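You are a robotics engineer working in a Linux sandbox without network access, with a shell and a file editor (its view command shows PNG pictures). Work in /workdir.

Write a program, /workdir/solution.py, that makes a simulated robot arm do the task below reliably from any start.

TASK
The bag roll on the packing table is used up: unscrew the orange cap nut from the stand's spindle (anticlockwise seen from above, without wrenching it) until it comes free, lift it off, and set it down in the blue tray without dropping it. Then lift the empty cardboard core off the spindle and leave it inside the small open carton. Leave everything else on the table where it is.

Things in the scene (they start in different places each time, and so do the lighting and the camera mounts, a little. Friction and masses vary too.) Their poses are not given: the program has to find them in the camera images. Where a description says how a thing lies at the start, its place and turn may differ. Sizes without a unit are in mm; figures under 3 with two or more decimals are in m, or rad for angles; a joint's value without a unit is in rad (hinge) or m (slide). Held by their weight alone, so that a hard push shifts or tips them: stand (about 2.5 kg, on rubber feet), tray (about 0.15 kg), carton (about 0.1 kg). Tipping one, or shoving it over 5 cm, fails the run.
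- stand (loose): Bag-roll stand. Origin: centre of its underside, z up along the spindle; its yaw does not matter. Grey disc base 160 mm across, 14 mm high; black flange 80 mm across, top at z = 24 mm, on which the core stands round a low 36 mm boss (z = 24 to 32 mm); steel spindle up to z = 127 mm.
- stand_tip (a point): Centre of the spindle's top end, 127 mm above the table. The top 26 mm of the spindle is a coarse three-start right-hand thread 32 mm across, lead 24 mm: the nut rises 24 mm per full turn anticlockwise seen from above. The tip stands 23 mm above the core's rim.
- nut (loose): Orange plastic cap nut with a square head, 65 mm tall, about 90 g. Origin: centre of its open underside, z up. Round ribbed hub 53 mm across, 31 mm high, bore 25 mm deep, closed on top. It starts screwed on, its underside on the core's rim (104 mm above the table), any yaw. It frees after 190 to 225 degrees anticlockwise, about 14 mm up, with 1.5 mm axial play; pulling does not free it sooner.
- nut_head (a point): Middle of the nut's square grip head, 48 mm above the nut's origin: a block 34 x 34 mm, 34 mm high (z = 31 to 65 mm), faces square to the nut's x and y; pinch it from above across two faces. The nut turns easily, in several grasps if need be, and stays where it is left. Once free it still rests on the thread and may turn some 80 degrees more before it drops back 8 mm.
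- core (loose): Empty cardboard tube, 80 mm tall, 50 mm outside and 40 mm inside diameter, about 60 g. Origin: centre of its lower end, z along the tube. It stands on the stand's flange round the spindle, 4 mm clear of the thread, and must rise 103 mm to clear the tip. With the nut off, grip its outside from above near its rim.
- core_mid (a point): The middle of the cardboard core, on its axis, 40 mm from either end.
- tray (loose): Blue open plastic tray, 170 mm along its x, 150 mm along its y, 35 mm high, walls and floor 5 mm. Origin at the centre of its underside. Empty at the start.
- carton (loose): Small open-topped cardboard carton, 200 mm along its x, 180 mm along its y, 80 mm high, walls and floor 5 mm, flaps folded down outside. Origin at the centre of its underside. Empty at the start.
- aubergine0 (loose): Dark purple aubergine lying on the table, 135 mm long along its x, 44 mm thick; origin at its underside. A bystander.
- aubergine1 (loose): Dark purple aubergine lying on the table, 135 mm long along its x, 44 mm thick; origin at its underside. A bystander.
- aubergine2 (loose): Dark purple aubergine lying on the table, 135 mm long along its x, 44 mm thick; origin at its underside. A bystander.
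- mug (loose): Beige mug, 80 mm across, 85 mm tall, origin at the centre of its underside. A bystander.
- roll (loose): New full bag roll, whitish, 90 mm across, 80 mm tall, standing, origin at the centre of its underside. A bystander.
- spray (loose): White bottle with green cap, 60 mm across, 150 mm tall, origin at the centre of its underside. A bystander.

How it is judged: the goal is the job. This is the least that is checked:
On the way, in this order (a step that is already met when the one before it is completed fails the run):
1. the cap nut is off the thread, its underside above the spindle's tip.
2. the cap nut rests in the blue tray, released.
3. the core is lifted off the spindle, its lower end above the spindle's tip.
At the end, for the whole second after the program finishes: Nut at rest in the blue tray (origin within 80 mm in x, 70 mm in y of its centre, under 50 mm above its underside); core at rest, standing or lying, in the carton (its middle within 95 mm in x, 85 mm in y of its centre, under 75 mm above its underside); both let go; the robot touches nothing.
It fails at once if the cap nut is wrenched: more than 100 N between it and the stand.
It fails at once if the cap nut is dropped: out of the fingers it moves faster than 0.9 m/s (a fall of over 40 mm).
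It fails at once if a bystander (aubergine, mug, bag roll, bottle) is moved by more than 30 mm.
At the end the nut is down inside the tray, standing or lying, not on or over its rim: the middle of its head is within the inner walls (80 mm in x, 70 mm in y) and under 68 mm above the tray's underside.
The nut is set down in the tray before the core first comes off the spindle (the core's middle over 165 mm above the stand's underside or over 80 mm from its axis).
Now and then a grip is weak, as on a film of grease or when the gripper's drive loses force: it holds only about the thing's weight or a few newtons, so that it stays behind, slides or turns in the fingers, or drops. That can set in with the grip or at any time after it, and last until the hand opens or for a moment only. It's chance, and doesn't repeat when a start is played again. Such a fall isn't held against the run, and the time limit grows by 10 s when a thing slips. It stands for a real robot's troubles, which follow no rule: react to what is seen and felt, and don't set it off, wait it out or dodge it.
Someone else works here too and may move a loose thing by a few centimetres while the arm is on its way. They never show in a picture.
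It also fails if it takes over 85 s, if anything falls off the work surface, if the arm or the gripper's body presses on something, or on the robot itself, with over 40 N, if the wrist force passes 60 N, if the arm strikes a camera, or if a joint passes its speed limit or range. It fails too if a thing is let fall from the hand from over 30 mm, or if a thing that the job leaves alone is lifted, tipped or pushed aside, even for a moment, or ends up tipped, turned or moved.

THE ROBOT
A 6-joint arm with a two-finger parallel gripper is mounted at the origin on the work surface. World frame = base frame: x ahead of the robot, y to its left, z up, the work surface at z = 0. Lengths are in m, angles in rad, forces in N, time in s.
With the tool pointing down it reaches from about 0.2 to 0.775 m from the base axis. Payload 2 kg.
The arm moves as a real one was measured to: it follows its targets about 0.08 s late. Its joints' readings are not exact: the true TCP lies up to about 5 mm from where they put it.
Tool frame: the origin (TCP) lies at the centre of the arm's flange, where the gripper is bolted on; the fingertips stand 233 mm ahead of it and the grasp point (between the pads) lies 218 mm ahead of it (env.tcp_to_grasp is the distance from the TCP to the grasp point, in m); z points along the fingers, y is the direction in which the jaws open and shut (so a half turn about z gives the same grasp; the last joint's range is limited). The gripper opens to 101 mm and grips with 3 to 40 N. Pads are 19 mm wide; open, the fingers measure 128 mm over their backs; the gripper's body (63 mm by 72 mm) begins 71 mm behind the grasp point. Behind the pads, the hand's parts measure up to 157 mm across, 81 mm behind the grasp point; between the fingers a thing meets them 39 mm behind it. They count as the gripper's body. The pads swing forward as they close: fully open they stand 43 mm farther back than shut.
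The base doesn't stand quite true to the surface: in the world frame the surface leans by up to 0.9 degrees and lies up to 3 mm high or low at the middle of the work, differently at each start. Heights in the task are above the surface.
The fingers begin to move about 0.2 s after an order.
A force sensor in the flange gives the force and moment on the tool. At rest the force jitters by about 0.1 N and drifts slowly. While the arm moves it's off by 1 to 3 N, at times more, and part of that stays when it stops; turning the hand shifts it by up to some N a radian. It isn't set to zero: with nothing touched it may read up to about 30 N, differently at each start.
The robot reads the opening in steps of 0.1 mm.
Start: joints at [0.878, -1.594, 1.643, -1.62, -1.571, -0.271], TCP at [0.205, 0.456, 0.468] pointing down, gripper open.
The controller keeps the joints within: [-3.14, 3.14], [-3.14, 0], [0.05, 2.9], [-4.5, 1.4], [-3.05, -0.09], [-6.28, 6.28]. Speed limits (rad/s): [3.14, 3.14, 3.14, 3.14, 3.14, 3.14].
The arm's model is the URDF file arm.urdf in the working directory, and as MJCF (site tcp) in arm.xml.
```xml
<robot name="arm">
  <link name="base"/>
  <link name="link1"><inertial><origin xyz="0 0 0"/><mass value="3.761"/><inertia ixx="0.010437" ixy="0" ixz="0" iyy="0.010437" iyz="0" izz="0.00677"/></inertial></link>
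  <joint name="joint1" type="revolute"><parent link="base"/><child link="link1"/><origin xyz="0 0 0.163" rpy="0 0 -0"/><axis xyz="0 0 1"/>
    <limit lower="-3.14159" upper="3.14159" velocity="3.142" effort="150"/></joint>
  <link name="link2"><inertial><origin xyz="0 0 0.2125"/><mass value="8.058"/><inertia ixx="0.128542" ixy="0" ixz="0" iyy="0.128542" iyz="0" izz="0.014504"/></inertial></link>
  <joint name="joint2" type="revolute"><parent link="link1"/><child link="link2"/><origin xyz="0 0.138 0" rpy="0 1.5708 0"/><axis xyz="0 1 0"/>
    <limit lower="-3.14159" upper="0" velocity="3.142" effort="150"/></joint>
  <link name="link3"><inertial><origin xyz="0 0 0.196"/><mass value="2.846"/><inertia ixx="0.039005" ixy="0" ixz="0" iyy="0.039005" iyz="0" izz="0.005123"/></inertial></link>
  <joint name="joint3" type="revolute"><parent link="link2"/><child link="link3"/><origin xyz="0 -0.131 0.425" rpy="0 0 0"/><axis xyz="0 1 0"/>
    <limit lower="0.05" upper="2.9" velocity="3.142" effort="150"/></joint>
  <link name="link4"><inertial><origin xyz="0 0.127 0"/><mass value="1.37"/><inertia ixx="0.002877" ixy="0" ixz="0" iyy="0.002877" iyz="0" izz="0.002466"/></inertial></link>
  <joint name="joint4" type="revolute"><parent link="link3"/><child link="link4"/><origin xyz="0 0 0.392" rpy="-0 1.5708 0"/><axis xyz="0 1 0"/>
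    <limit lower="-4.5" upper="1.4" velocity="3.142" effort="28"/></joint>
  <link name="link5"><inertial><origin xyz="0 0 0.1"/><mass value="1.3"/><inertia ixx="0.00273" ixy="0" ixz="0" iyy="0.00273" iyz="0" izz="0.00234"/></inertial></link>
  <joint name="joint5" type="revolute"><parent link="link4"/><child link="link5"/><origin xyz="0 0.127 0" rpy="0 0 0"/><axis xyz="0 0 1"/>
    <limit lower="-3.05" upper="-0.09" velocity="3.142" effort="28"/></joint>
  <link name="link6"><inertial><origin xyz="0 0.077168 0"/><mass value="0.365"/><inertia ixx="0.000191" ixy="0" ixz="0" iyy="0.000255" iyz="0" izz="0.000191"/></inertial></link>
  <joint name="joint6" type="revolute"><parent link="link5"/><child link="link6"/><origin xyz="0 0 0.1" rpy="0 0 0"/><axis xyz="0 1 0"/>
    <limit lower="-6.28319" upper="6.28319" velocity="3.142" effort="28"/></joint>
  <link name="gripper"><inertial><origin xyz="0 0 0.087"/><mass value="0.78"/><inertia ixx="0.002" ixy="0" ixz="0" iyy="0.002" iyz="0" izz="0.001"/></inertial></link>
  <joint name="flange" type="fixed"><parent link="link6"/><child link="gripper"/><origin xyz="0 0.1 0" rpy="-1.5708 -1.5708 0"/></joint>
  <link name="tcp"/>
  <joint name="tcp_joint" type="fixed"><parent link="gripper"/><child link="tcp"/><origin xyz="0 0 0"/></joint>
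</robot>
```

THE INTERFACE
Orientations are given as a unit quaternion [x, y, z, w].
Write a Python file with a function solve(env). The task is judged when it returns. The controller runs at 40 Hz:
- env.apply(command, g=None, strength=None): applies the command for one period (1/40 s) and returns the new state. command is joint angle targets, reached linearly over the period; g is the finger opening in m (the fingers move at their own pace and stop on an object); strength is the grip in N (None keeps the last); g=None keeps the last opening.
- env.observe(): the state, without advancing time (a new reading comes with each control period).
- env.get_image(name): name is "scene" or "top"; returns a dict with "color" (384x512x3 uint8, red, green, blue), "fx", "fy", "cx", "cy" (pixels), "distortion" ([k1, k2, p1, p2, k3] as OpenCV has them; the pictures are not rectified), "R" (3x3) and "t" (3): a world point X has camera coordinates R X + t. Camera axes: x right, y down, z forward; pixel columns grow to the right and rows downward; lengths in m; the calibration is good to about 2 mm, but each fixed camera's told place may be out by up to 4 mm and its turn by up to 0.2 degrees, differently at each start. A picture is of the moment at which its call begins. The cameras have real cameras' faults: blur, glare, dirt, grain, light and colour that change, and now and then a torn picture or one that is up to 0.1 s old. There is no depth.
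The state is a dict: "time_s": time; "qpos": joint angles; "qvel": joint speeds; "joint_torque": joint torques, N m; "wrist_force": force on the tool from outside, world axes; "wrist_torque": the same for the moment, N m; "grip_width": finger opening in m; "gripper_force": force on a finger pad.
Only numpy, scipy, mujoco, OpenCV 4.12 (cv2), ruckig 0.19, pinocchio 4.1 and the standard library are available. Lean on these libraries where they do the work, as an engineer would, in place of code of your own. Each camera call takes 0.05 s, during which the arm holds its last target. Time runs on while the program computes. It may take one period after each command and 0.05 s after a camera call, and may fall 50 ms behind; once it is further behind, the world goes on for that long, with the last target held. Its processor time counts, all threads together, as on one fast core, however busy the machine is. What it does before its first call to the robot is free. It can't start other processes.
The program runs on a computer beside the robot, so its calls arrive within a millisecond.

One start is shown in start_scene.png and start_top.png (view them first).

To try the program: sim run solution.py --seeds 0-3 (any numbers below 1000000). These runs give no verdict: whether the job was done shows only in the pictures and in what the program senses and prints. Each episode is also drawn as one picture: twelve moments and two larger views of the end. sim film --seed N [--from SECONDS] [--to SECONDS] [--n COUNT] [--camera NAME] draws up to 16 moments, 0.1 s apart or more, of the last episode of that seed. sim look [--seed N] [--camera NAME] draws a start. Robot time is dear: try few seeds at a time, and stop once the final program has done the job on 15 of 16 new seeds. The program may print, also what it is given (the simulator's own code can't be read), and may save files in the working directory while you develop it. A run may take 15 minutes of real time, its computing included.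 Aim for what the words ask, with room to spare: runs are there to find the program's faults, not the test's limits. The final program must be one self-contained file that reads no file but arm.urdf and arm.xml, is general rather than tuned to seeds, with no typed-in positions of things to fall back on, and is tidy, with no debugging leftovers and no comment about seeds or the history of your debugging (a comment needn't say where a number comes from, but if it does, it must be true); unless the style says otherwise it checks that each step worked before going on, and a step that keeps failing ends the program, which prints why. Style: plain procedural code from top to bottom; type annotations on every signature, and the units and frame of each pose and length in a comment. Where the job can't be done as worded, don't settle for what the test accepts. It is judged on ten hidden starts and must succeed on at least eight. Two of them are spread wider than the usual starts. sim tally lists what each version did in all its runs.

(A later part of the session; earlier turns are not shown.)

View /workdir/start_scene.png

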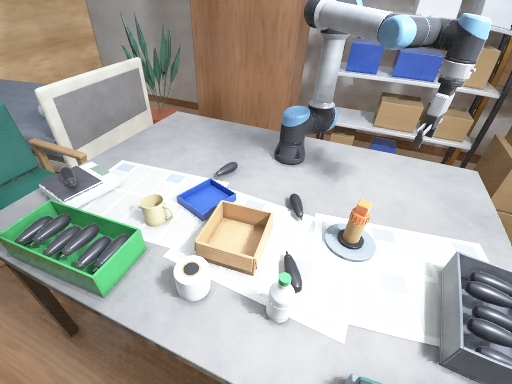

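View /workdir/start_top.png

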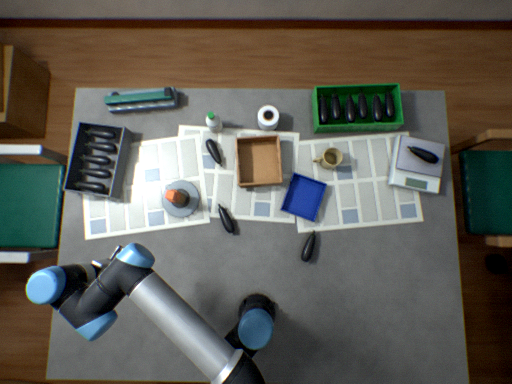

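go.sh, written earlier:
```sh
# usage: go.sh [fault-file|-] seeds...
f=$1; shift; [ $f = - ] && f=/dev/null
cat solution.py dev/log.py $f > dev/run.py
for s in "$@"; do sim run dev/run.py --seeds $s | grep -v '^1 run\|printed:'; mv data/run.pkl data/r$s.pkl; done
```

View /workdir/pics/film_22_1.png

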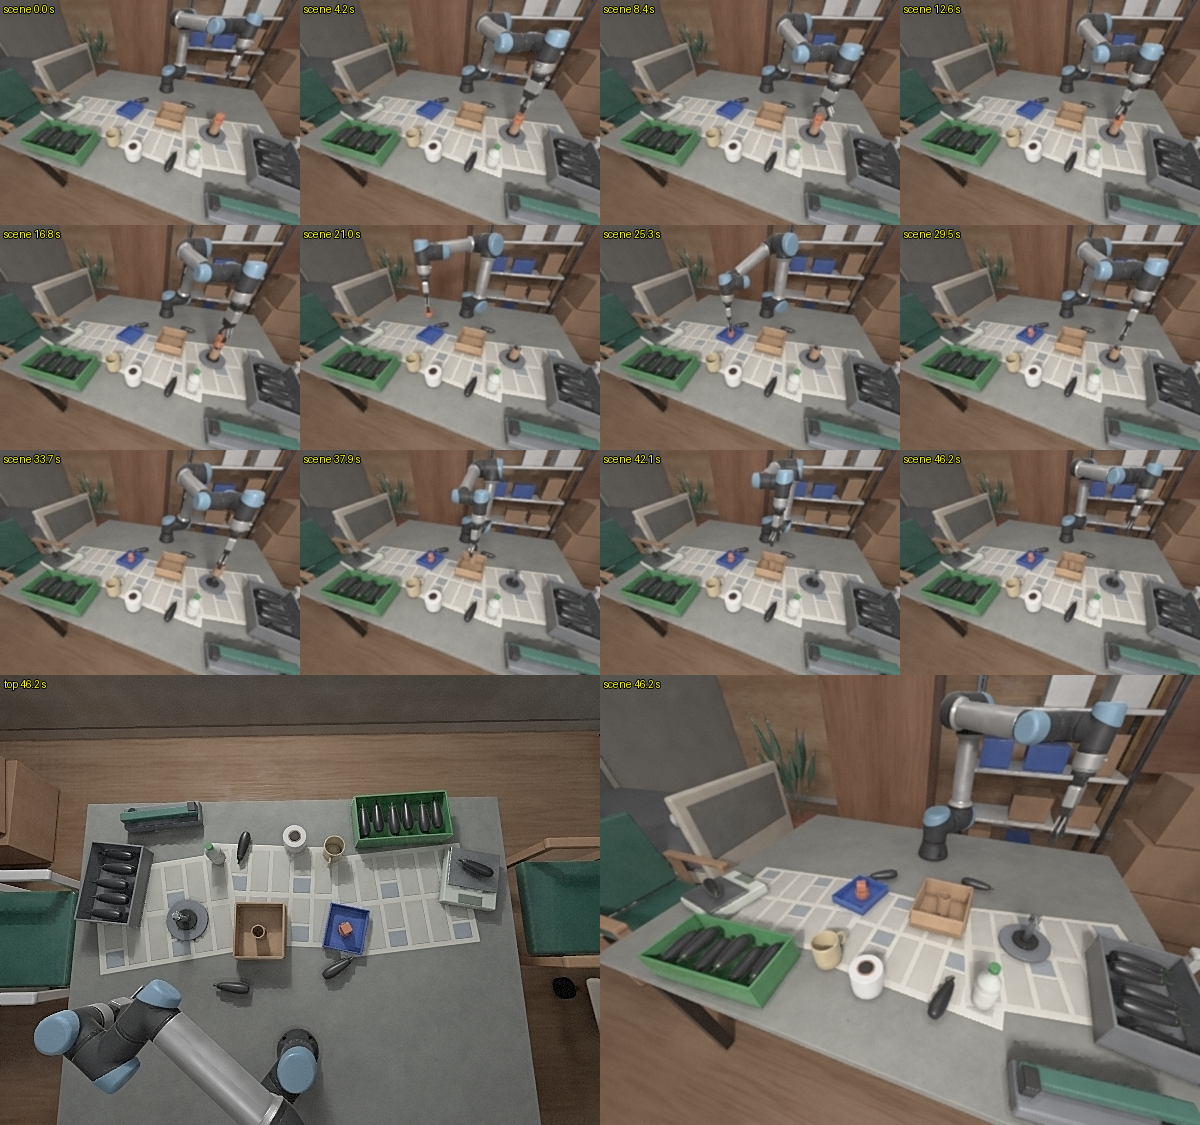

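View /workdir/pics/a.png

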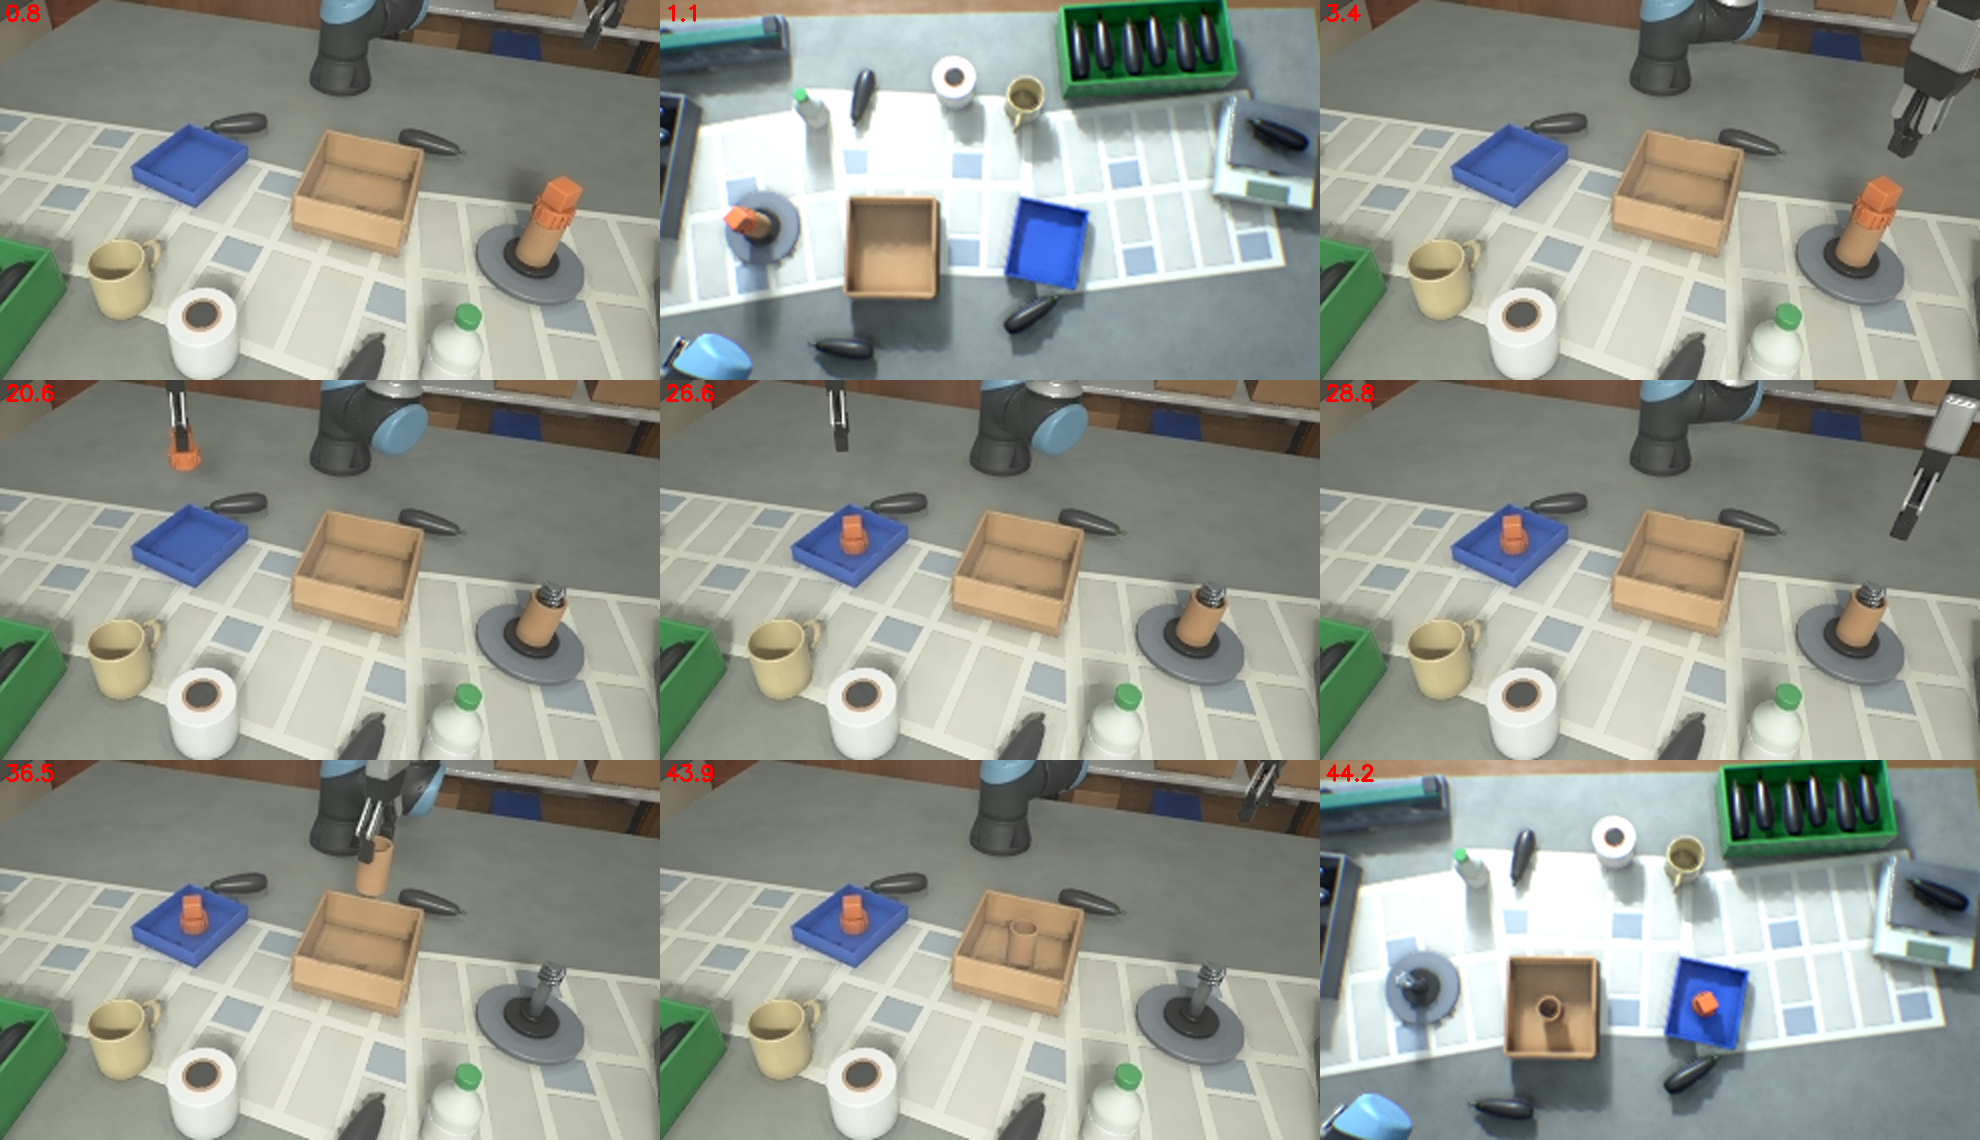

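```bash
cd /workdir; cat > dev/ed.py <<'E'
def rep(a,b):
    s=open('solution.py').read()
    assert s.count(a)==1,(s.count(a),a)
    open('solution.py','w').write(s.replace(a,b))
E
PYTHONPATH=dev python - <<'E'
from ed import rep
rep('''np.clip((red - green) / level, 0.02, 0.45)''','''np.clip((red - green - 0.25 * (green - blue).clip(0)) / level, 0.02, 0.40)  # leaves out beige''')
rep('''values / (np.linalg.norm(values) + 1e-6), weight))''','''values / np.sqrt(np.sum(values ** 2 + FAINT ** 2)), weight))''')
rep('''CORE_CHANGE =''','''FAINT = 0.012  # colour contrast below which a match counts for little
CORE_CHANGE =''')
rep('''STAND_WITH_CORE = [cylinder(CORE_RADIUS, FLANGE_TOP, NUT_SEAT)]  # only the coloured parts, stand frame
STAND_WITH_NUT = STAND_WITH_CORE + [part + [0, 0, NUT_SEAT] for part in NUT]
''','''# Only the coloured parts, in the stand's frame; the bare spindle hides part of the core's top.
STAND_WITH_CORE = [cylinder(CORE_RADIUS, FLANGE_TOP, NUT_SEAT - 0.012)]
STAND_WITH_NUT = [cylinder(CORE_RADIUS, FLANGE_TOP, NUT_SEAT)] + [part + [0, 0, NUT_SEAT] for part in NUT]
''')
rep("resting + 0.03, 0.15","resting + 0.028, 0.15")
rep("1.5 * TOUCH_SPEED","TOUCH_SPEED")
rep('''    move(robot, at_height(robot, TRAVEL_HEIGHT), CARRY_SPEED)
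    move(robot, robot["start"]''','''    move(robot, at_height(robot, max(TRAVEL_HEIGHT, robot["target"][2])), CARRY_SPEED)
    move(robot, robot["start"]''')
rep('''    views = without(without(views, placed(CARTON, things["carton"])), placed(NUT, things["nut"]))
''','''    views = without(views, placed(CARTON, things["carton"]))
    check_nut(views, things)
    views = without(views, placed(NUT, things["nut"]))
''')
rep('''    views = without(look(robot, ("scene",)), placed(CARTON, things["carton"]))
    nut, match = find_loose(views, things, NUT, [robot["target"][:2]])
    require(match > GOOD_MATCH and is_in_tray(things, nut), "the nut is not to be seen in the tray")
    things["nut"] = nut
''','''    check_nut(without(look(robot, ("scene",)), placed(CARTON, things["carton"])), things)
''')
rep('''def attempt_nut(''','''def check_nut(views: list[View], things: Things) -> None:
    """Check that the views show the nut in the tray, and record its thing pose."""
    places = blobs(views, "red", HUB_HEIGHT, NUT_HEIGHT, 4) + [things["tray"][:2]]
    place = next(place for place in places if beyond_walls(things, "tray", place) < 0)
    nut, match = find_loose(views, things, NUT, [place])
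    require(match > GOOD_MATCH and is_in_tray(things, nut), "the nut is not to be seen in the tray")
    things["nut"] = nut


def attempt_nut(''')
E
python dev/tp.py solution | cut -c1-9,55-62,104-; bash dev/go.sh - 11 12 9 5
```

```text
 0 0.27s | 0.93 [97 [ -6  -5  -1 0.98] [  2   0  41 0.96]
 1 0.27s | 0.98 [96 [  6  -3 -10 0.98] [  0   3  -8 0.96]
 2 0.27s | 0.97 [97 [ -1   1  -0 0.98] [  0  -1 -14 0.98]
 3 0.25s | 0.97 [91 [  4   2 -41 0.95] [ -4  -5  -5 0.91]
 4 0.25s | 0.98 [97 [ -0   0  -2 0.97] [ -0  -0 -27 0.96]
 5 0.27s | 0.99 [96 [ -4  -1   1 0.98] [  1   2   1 0.95]
 6 0.27s | 0.98 [91 [ -4   1  40 0.88] [ -0  -3   0 0.95]
 7 0.26s | 0.98 [92 [-11   2   0 0.92] [  0  -3   8 0.97]
 8 0.28s | 0.96 [93 [  6   0  -2 0.97] [ -2  -5   5 0.91]
 9 0.27s | 0.95 [97 [ -3  -0  -7 0.98] [  1  -2  -1 0.96]
10 0.26s | 0.98 [96 [ -8   3  18 0.97] [  1  -3  14 0.97]
11 0.25s | 0.79 [94 [ -1  -0  22 0.98] [178 -210   3 0.86]
12 0.25s | 0.97 [96 [ -0  -2  22 0.98] [ -1   2   4 0.96]
13 0.26s | 0.99 [93 [ -7   1 -26 0.98] [  2   4  -0 0.91]
14 0.26s | 0.99 [97 [  2   1  11 0.98] [ -1   1   5 0.98]
15 0.25s | 0.98 [97 [  5   1  -3 0.98] [ -2   1  -2 0.97]
16 0.25s | 0.98 [95 [  4   4  10 0.97] [ -1  -4 -32 0.98]
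17 0.27s | 0.98 [94 [  5  -1  23 0.97] [ -4   4  17 0.97]
18 0.26s | 0.99 [97 [  4   3 -17 0.98] [ -0  -0  -4 0.98]
19 0.26s | 0.97 [98 [ -3  -3  -0 0.98] [  0   1  -2 0.97]
seed 11: ran (82.56 s, 2.61 s of it while the program computed)
  peaks (forces smoothed over 0.04 s; joint_speed as a share of its limit): {'wrist_N': 18.86, 'joint_speed': 0.79}
       find_stand [0.6   0.093 0.    0.515 0.   ] 0.92
       find_stand_near [0.6   0.093 0.    0.514 0.   ] 0.97
       squeeze t=9.3 3.0 w=36.7 gf=3.9 [ 0.601  0.093  0.153 -2.566]
       squeeze t=12.4 3.0 w=33.9 gf=3.9 [ 0.599  0.095  0.153 -4.136]
       squeeze t=12.7 25.0 w=33.8 gf=5.8 [ 0.599  0.095  0.153 -4.136]
    nut, attempt 1, at 12.7 s: the grip is weak
       find_stand [0.601 0.092 0.    0.13  0.   ] 0.93
       find_loose [0.456 0.05  0.026 0.296 1.571] 0.90
       find_stand_near [0.601 0.092 0.    0.153 0.   ] 0.97
       squeeze t=26.6 3.0 w=35.8 gf=4.5 [ 0.601  0.092  0.153 -2.67 ]
       squeeze t=29.7 3.0 w=35.5 gf=0.6 [ 0.599  0.095  0.153 -4.241]
       squeeze t=30.0 25.0 w=33.8 gf=6.1 [ 0.599  0.095  0.153 -4.241]
    nut, attempt 2, at 30.0 s: the grip is weak
       find_stand [0.601 0.092 0.    0.43  0.   ] 0.90
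       find_loose [0.457 0.051 0.026 6.539 1.571] 0.89
       find_stand_near [0.601 0.093 0.    0.429 0.   ] 0.98
       squeeze t=43.9 3.0 w=34.9 gf=3.9 [ 0.601  0.092  0.153 -2.723]
       squeeze t=47.1 3.0 w=34.8 gf=2.5 [ 0.599  0.095  0.153 -4.294]
       squeeze t=47.4 25.0 w=33.9 gf=22.5 [ 0.599  0.095  0.153 -4.294]
       find_loose [0.434 0.364 0.032 3.019 1.571] 0.94
       find_stand_near [0.605 0.092 0.    0.405 0.   ] 0.90
       squeeze t=66.4 3.0 w=50.1 gf=4.8 [0.599 0.095 0.094 0.284]
       squeeze t=66.8 25.0 w=49.2 gf=23.8 [0.599 0.095 0.094 0.284]
       floor_change 0.445
       find_loose [0.433 0.364 0.032 3.031 1.571] 0.84
       find_stand_near [0.59  0.103 0.    0.445 0.   ] 0.00
       find_loose [ 0.805 -0.12   0.    -0.287  0.   ] 0.57
    Done: the nut is in the tray and the core is in the carton.
    T=81.2
seed 11 drawn, picture: /workdir/pics/film_23_11.png
seed 12: ran (49.55 s, 1.32 s of it while the program computed)
  peaks (forces smoothed over 0.04 s; joint_speed as a share of its limit): {'wrist_N': 16.18, 'joint_speed': 0.79}
       find_stand [ 0.558 -0.273  0.     0.487  0.   ] 0.96
       find_stand_near [ 0.557 -0.275  0.     0.497  0.   ] 0.98
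       squeeze t=9.7 3.0 w=34.2 gf=3.1 [ 0.558 -0.272  0.159 -2.67 ]
       squeeze t=12.2 3.0 w=34.2 gf=4.2 [ 0.558 -0.272  0.159 -4.241]
       squeeze t=12.5 25.0 w=33.6 gf=24.7 [ 0.558 -0.273  0.159 -4.241]
       find_loose [0.471 0.383 0.032 2.977 1.571] 0.96
       find_stand_near [ 0.563 -0.27   0.     0.531  0.   ] 0.91
       squeeze t=33.6 3.0 w=50.7 gf=4.4 [ 0.56  -0.273  0.1    0.723]
       squeeze t=33.9 25.0 w=49.7 gf=23.9 [ 0.56  -0.273  0.101  0.723]
       floor_change 1.258
       find_loose [ 0.442  0.39   0.005 -0.073  0.   ] 0.95
       find_stand_near [ 0.539 -0.254  0.     0.771  0.   ] 0.10
       find_loose [ 0.708 -0.188  0.    -0.493  0.   ] 0.60
    Done: the nut is in the tray and the core is in the carton.
    T=48.2
seed 12 drawn, picture: /workdir/pics/film_24_12.png
seed 9: ran (48.27 s, 1.34 s of it while the program computed)
  peaks (forces smoothed over 0.04 s; joint_speed as a share of its limit): {'wrist_N': 17.32, 'joint_speed': 0.79}; upsets: ['tray was moved 22 mm at 21.7 s']
       find_stand [ 0.449 -0.287  0.    -0.264  0.   ] 0.97
       find_stand_near [ 0.445 -0.287  0.    -0.379  0.   ] 0.98
       squeeze t=10.2 3.0 w=35.1 gf=2.5 [ 0.448 -0.288  0.157 -1.99 ]
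       squeeze t=12.9 3.0 w=34.8 gf=3.3 [ 0.448 -0.288  0.157 -3.56 ]
       squeeze t=13.2 25.0 w=33.9 gf=23.8 [ 0.448 -0.288  0.157 -3.56 ]
       find_loose [0.553 0.218 0.032 3.235 1.571] 0.95
       find_stand_near [ 0.45  -0.283  0.     0.024  0.   ] 0.96
       squeeze t=33.3 3.0 w=49.7 gf=4.1 [ 0.449 -0.29   0.099  0.641]
       squeeze t=33.6 25.0 w=48.7 gf=23.8 [ 0.448 -0.29   0.099  0.641]
       floor_change 0.812
       find_loose [ 0.534  0.216  0.005 -0.402  0.   ] 0.81
       find_stand_near [ 0.445 -0.281  0.    -0.13   0.   ] 0.10
       find_loose [ 0.72  -0.179  0.    -0.01   0.   ] 0.50
    Done: the nut is in the tray and the core is in the carton.
    T=46.9
seed 9 drawn, picture: /workdir/pics/film_25_9.png
seed 5: ran (47.42 s, 1.34 s of it while the program computed)
  peaks (forces smoothed over 0.04 s; joint_speed as a share of its limit): {'wrist_N': 15.84, 'joint_speed': 0.79}
       find_stand [0.416 0.233 0.    0.136 0.   ] 0.96
       find_stand_near [0.413 0.232 0.    0.153 0.   ] 0.98
       squeeze t=8.7 3.0 w=36.0 gf=3.6 [ 0.416  0.233  0.158 -1.414]
       squeeze t=11.1 3.0 w=35.9 gf=3.5 [ 0.416  0.233  0.158 -2.985]
       squeeze t=11.4 25.0 w=35.1 gf=21.3 [ 0.415  0.233  0.158 -2.985]
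       find_loose [ 0.657 -0.048  0.005 -0.518  0.   ] 0.97
       find_stand_near [0.419 0.231 0.    0.372 0.   ] 0.94
       squeeze t=30.7 3.0 w=50.4 gf=4.2 [ 0.416  0.234  0.099 -0.039]
       squeeze t=31.1 25.0 w=49.3 gf=24.2 [ 0.416  0.234  0.099 -0.039]
       floor_change 1.092
       find_loose [ 0.658 -0.046  0.005 -0.508  0.   ] 0.95
       find_stand_near [0.414 0.24  0.    0.215 0.   ] 0.06
       find_loose [ 0.81  -0.113  0.    -0.43   0.   ] 0.33
    Done: the nut is in the tray and the core is in the carton.
    T=46.0
seed 5 drawn, picture: /workdir/pics/film_26_5.png
```

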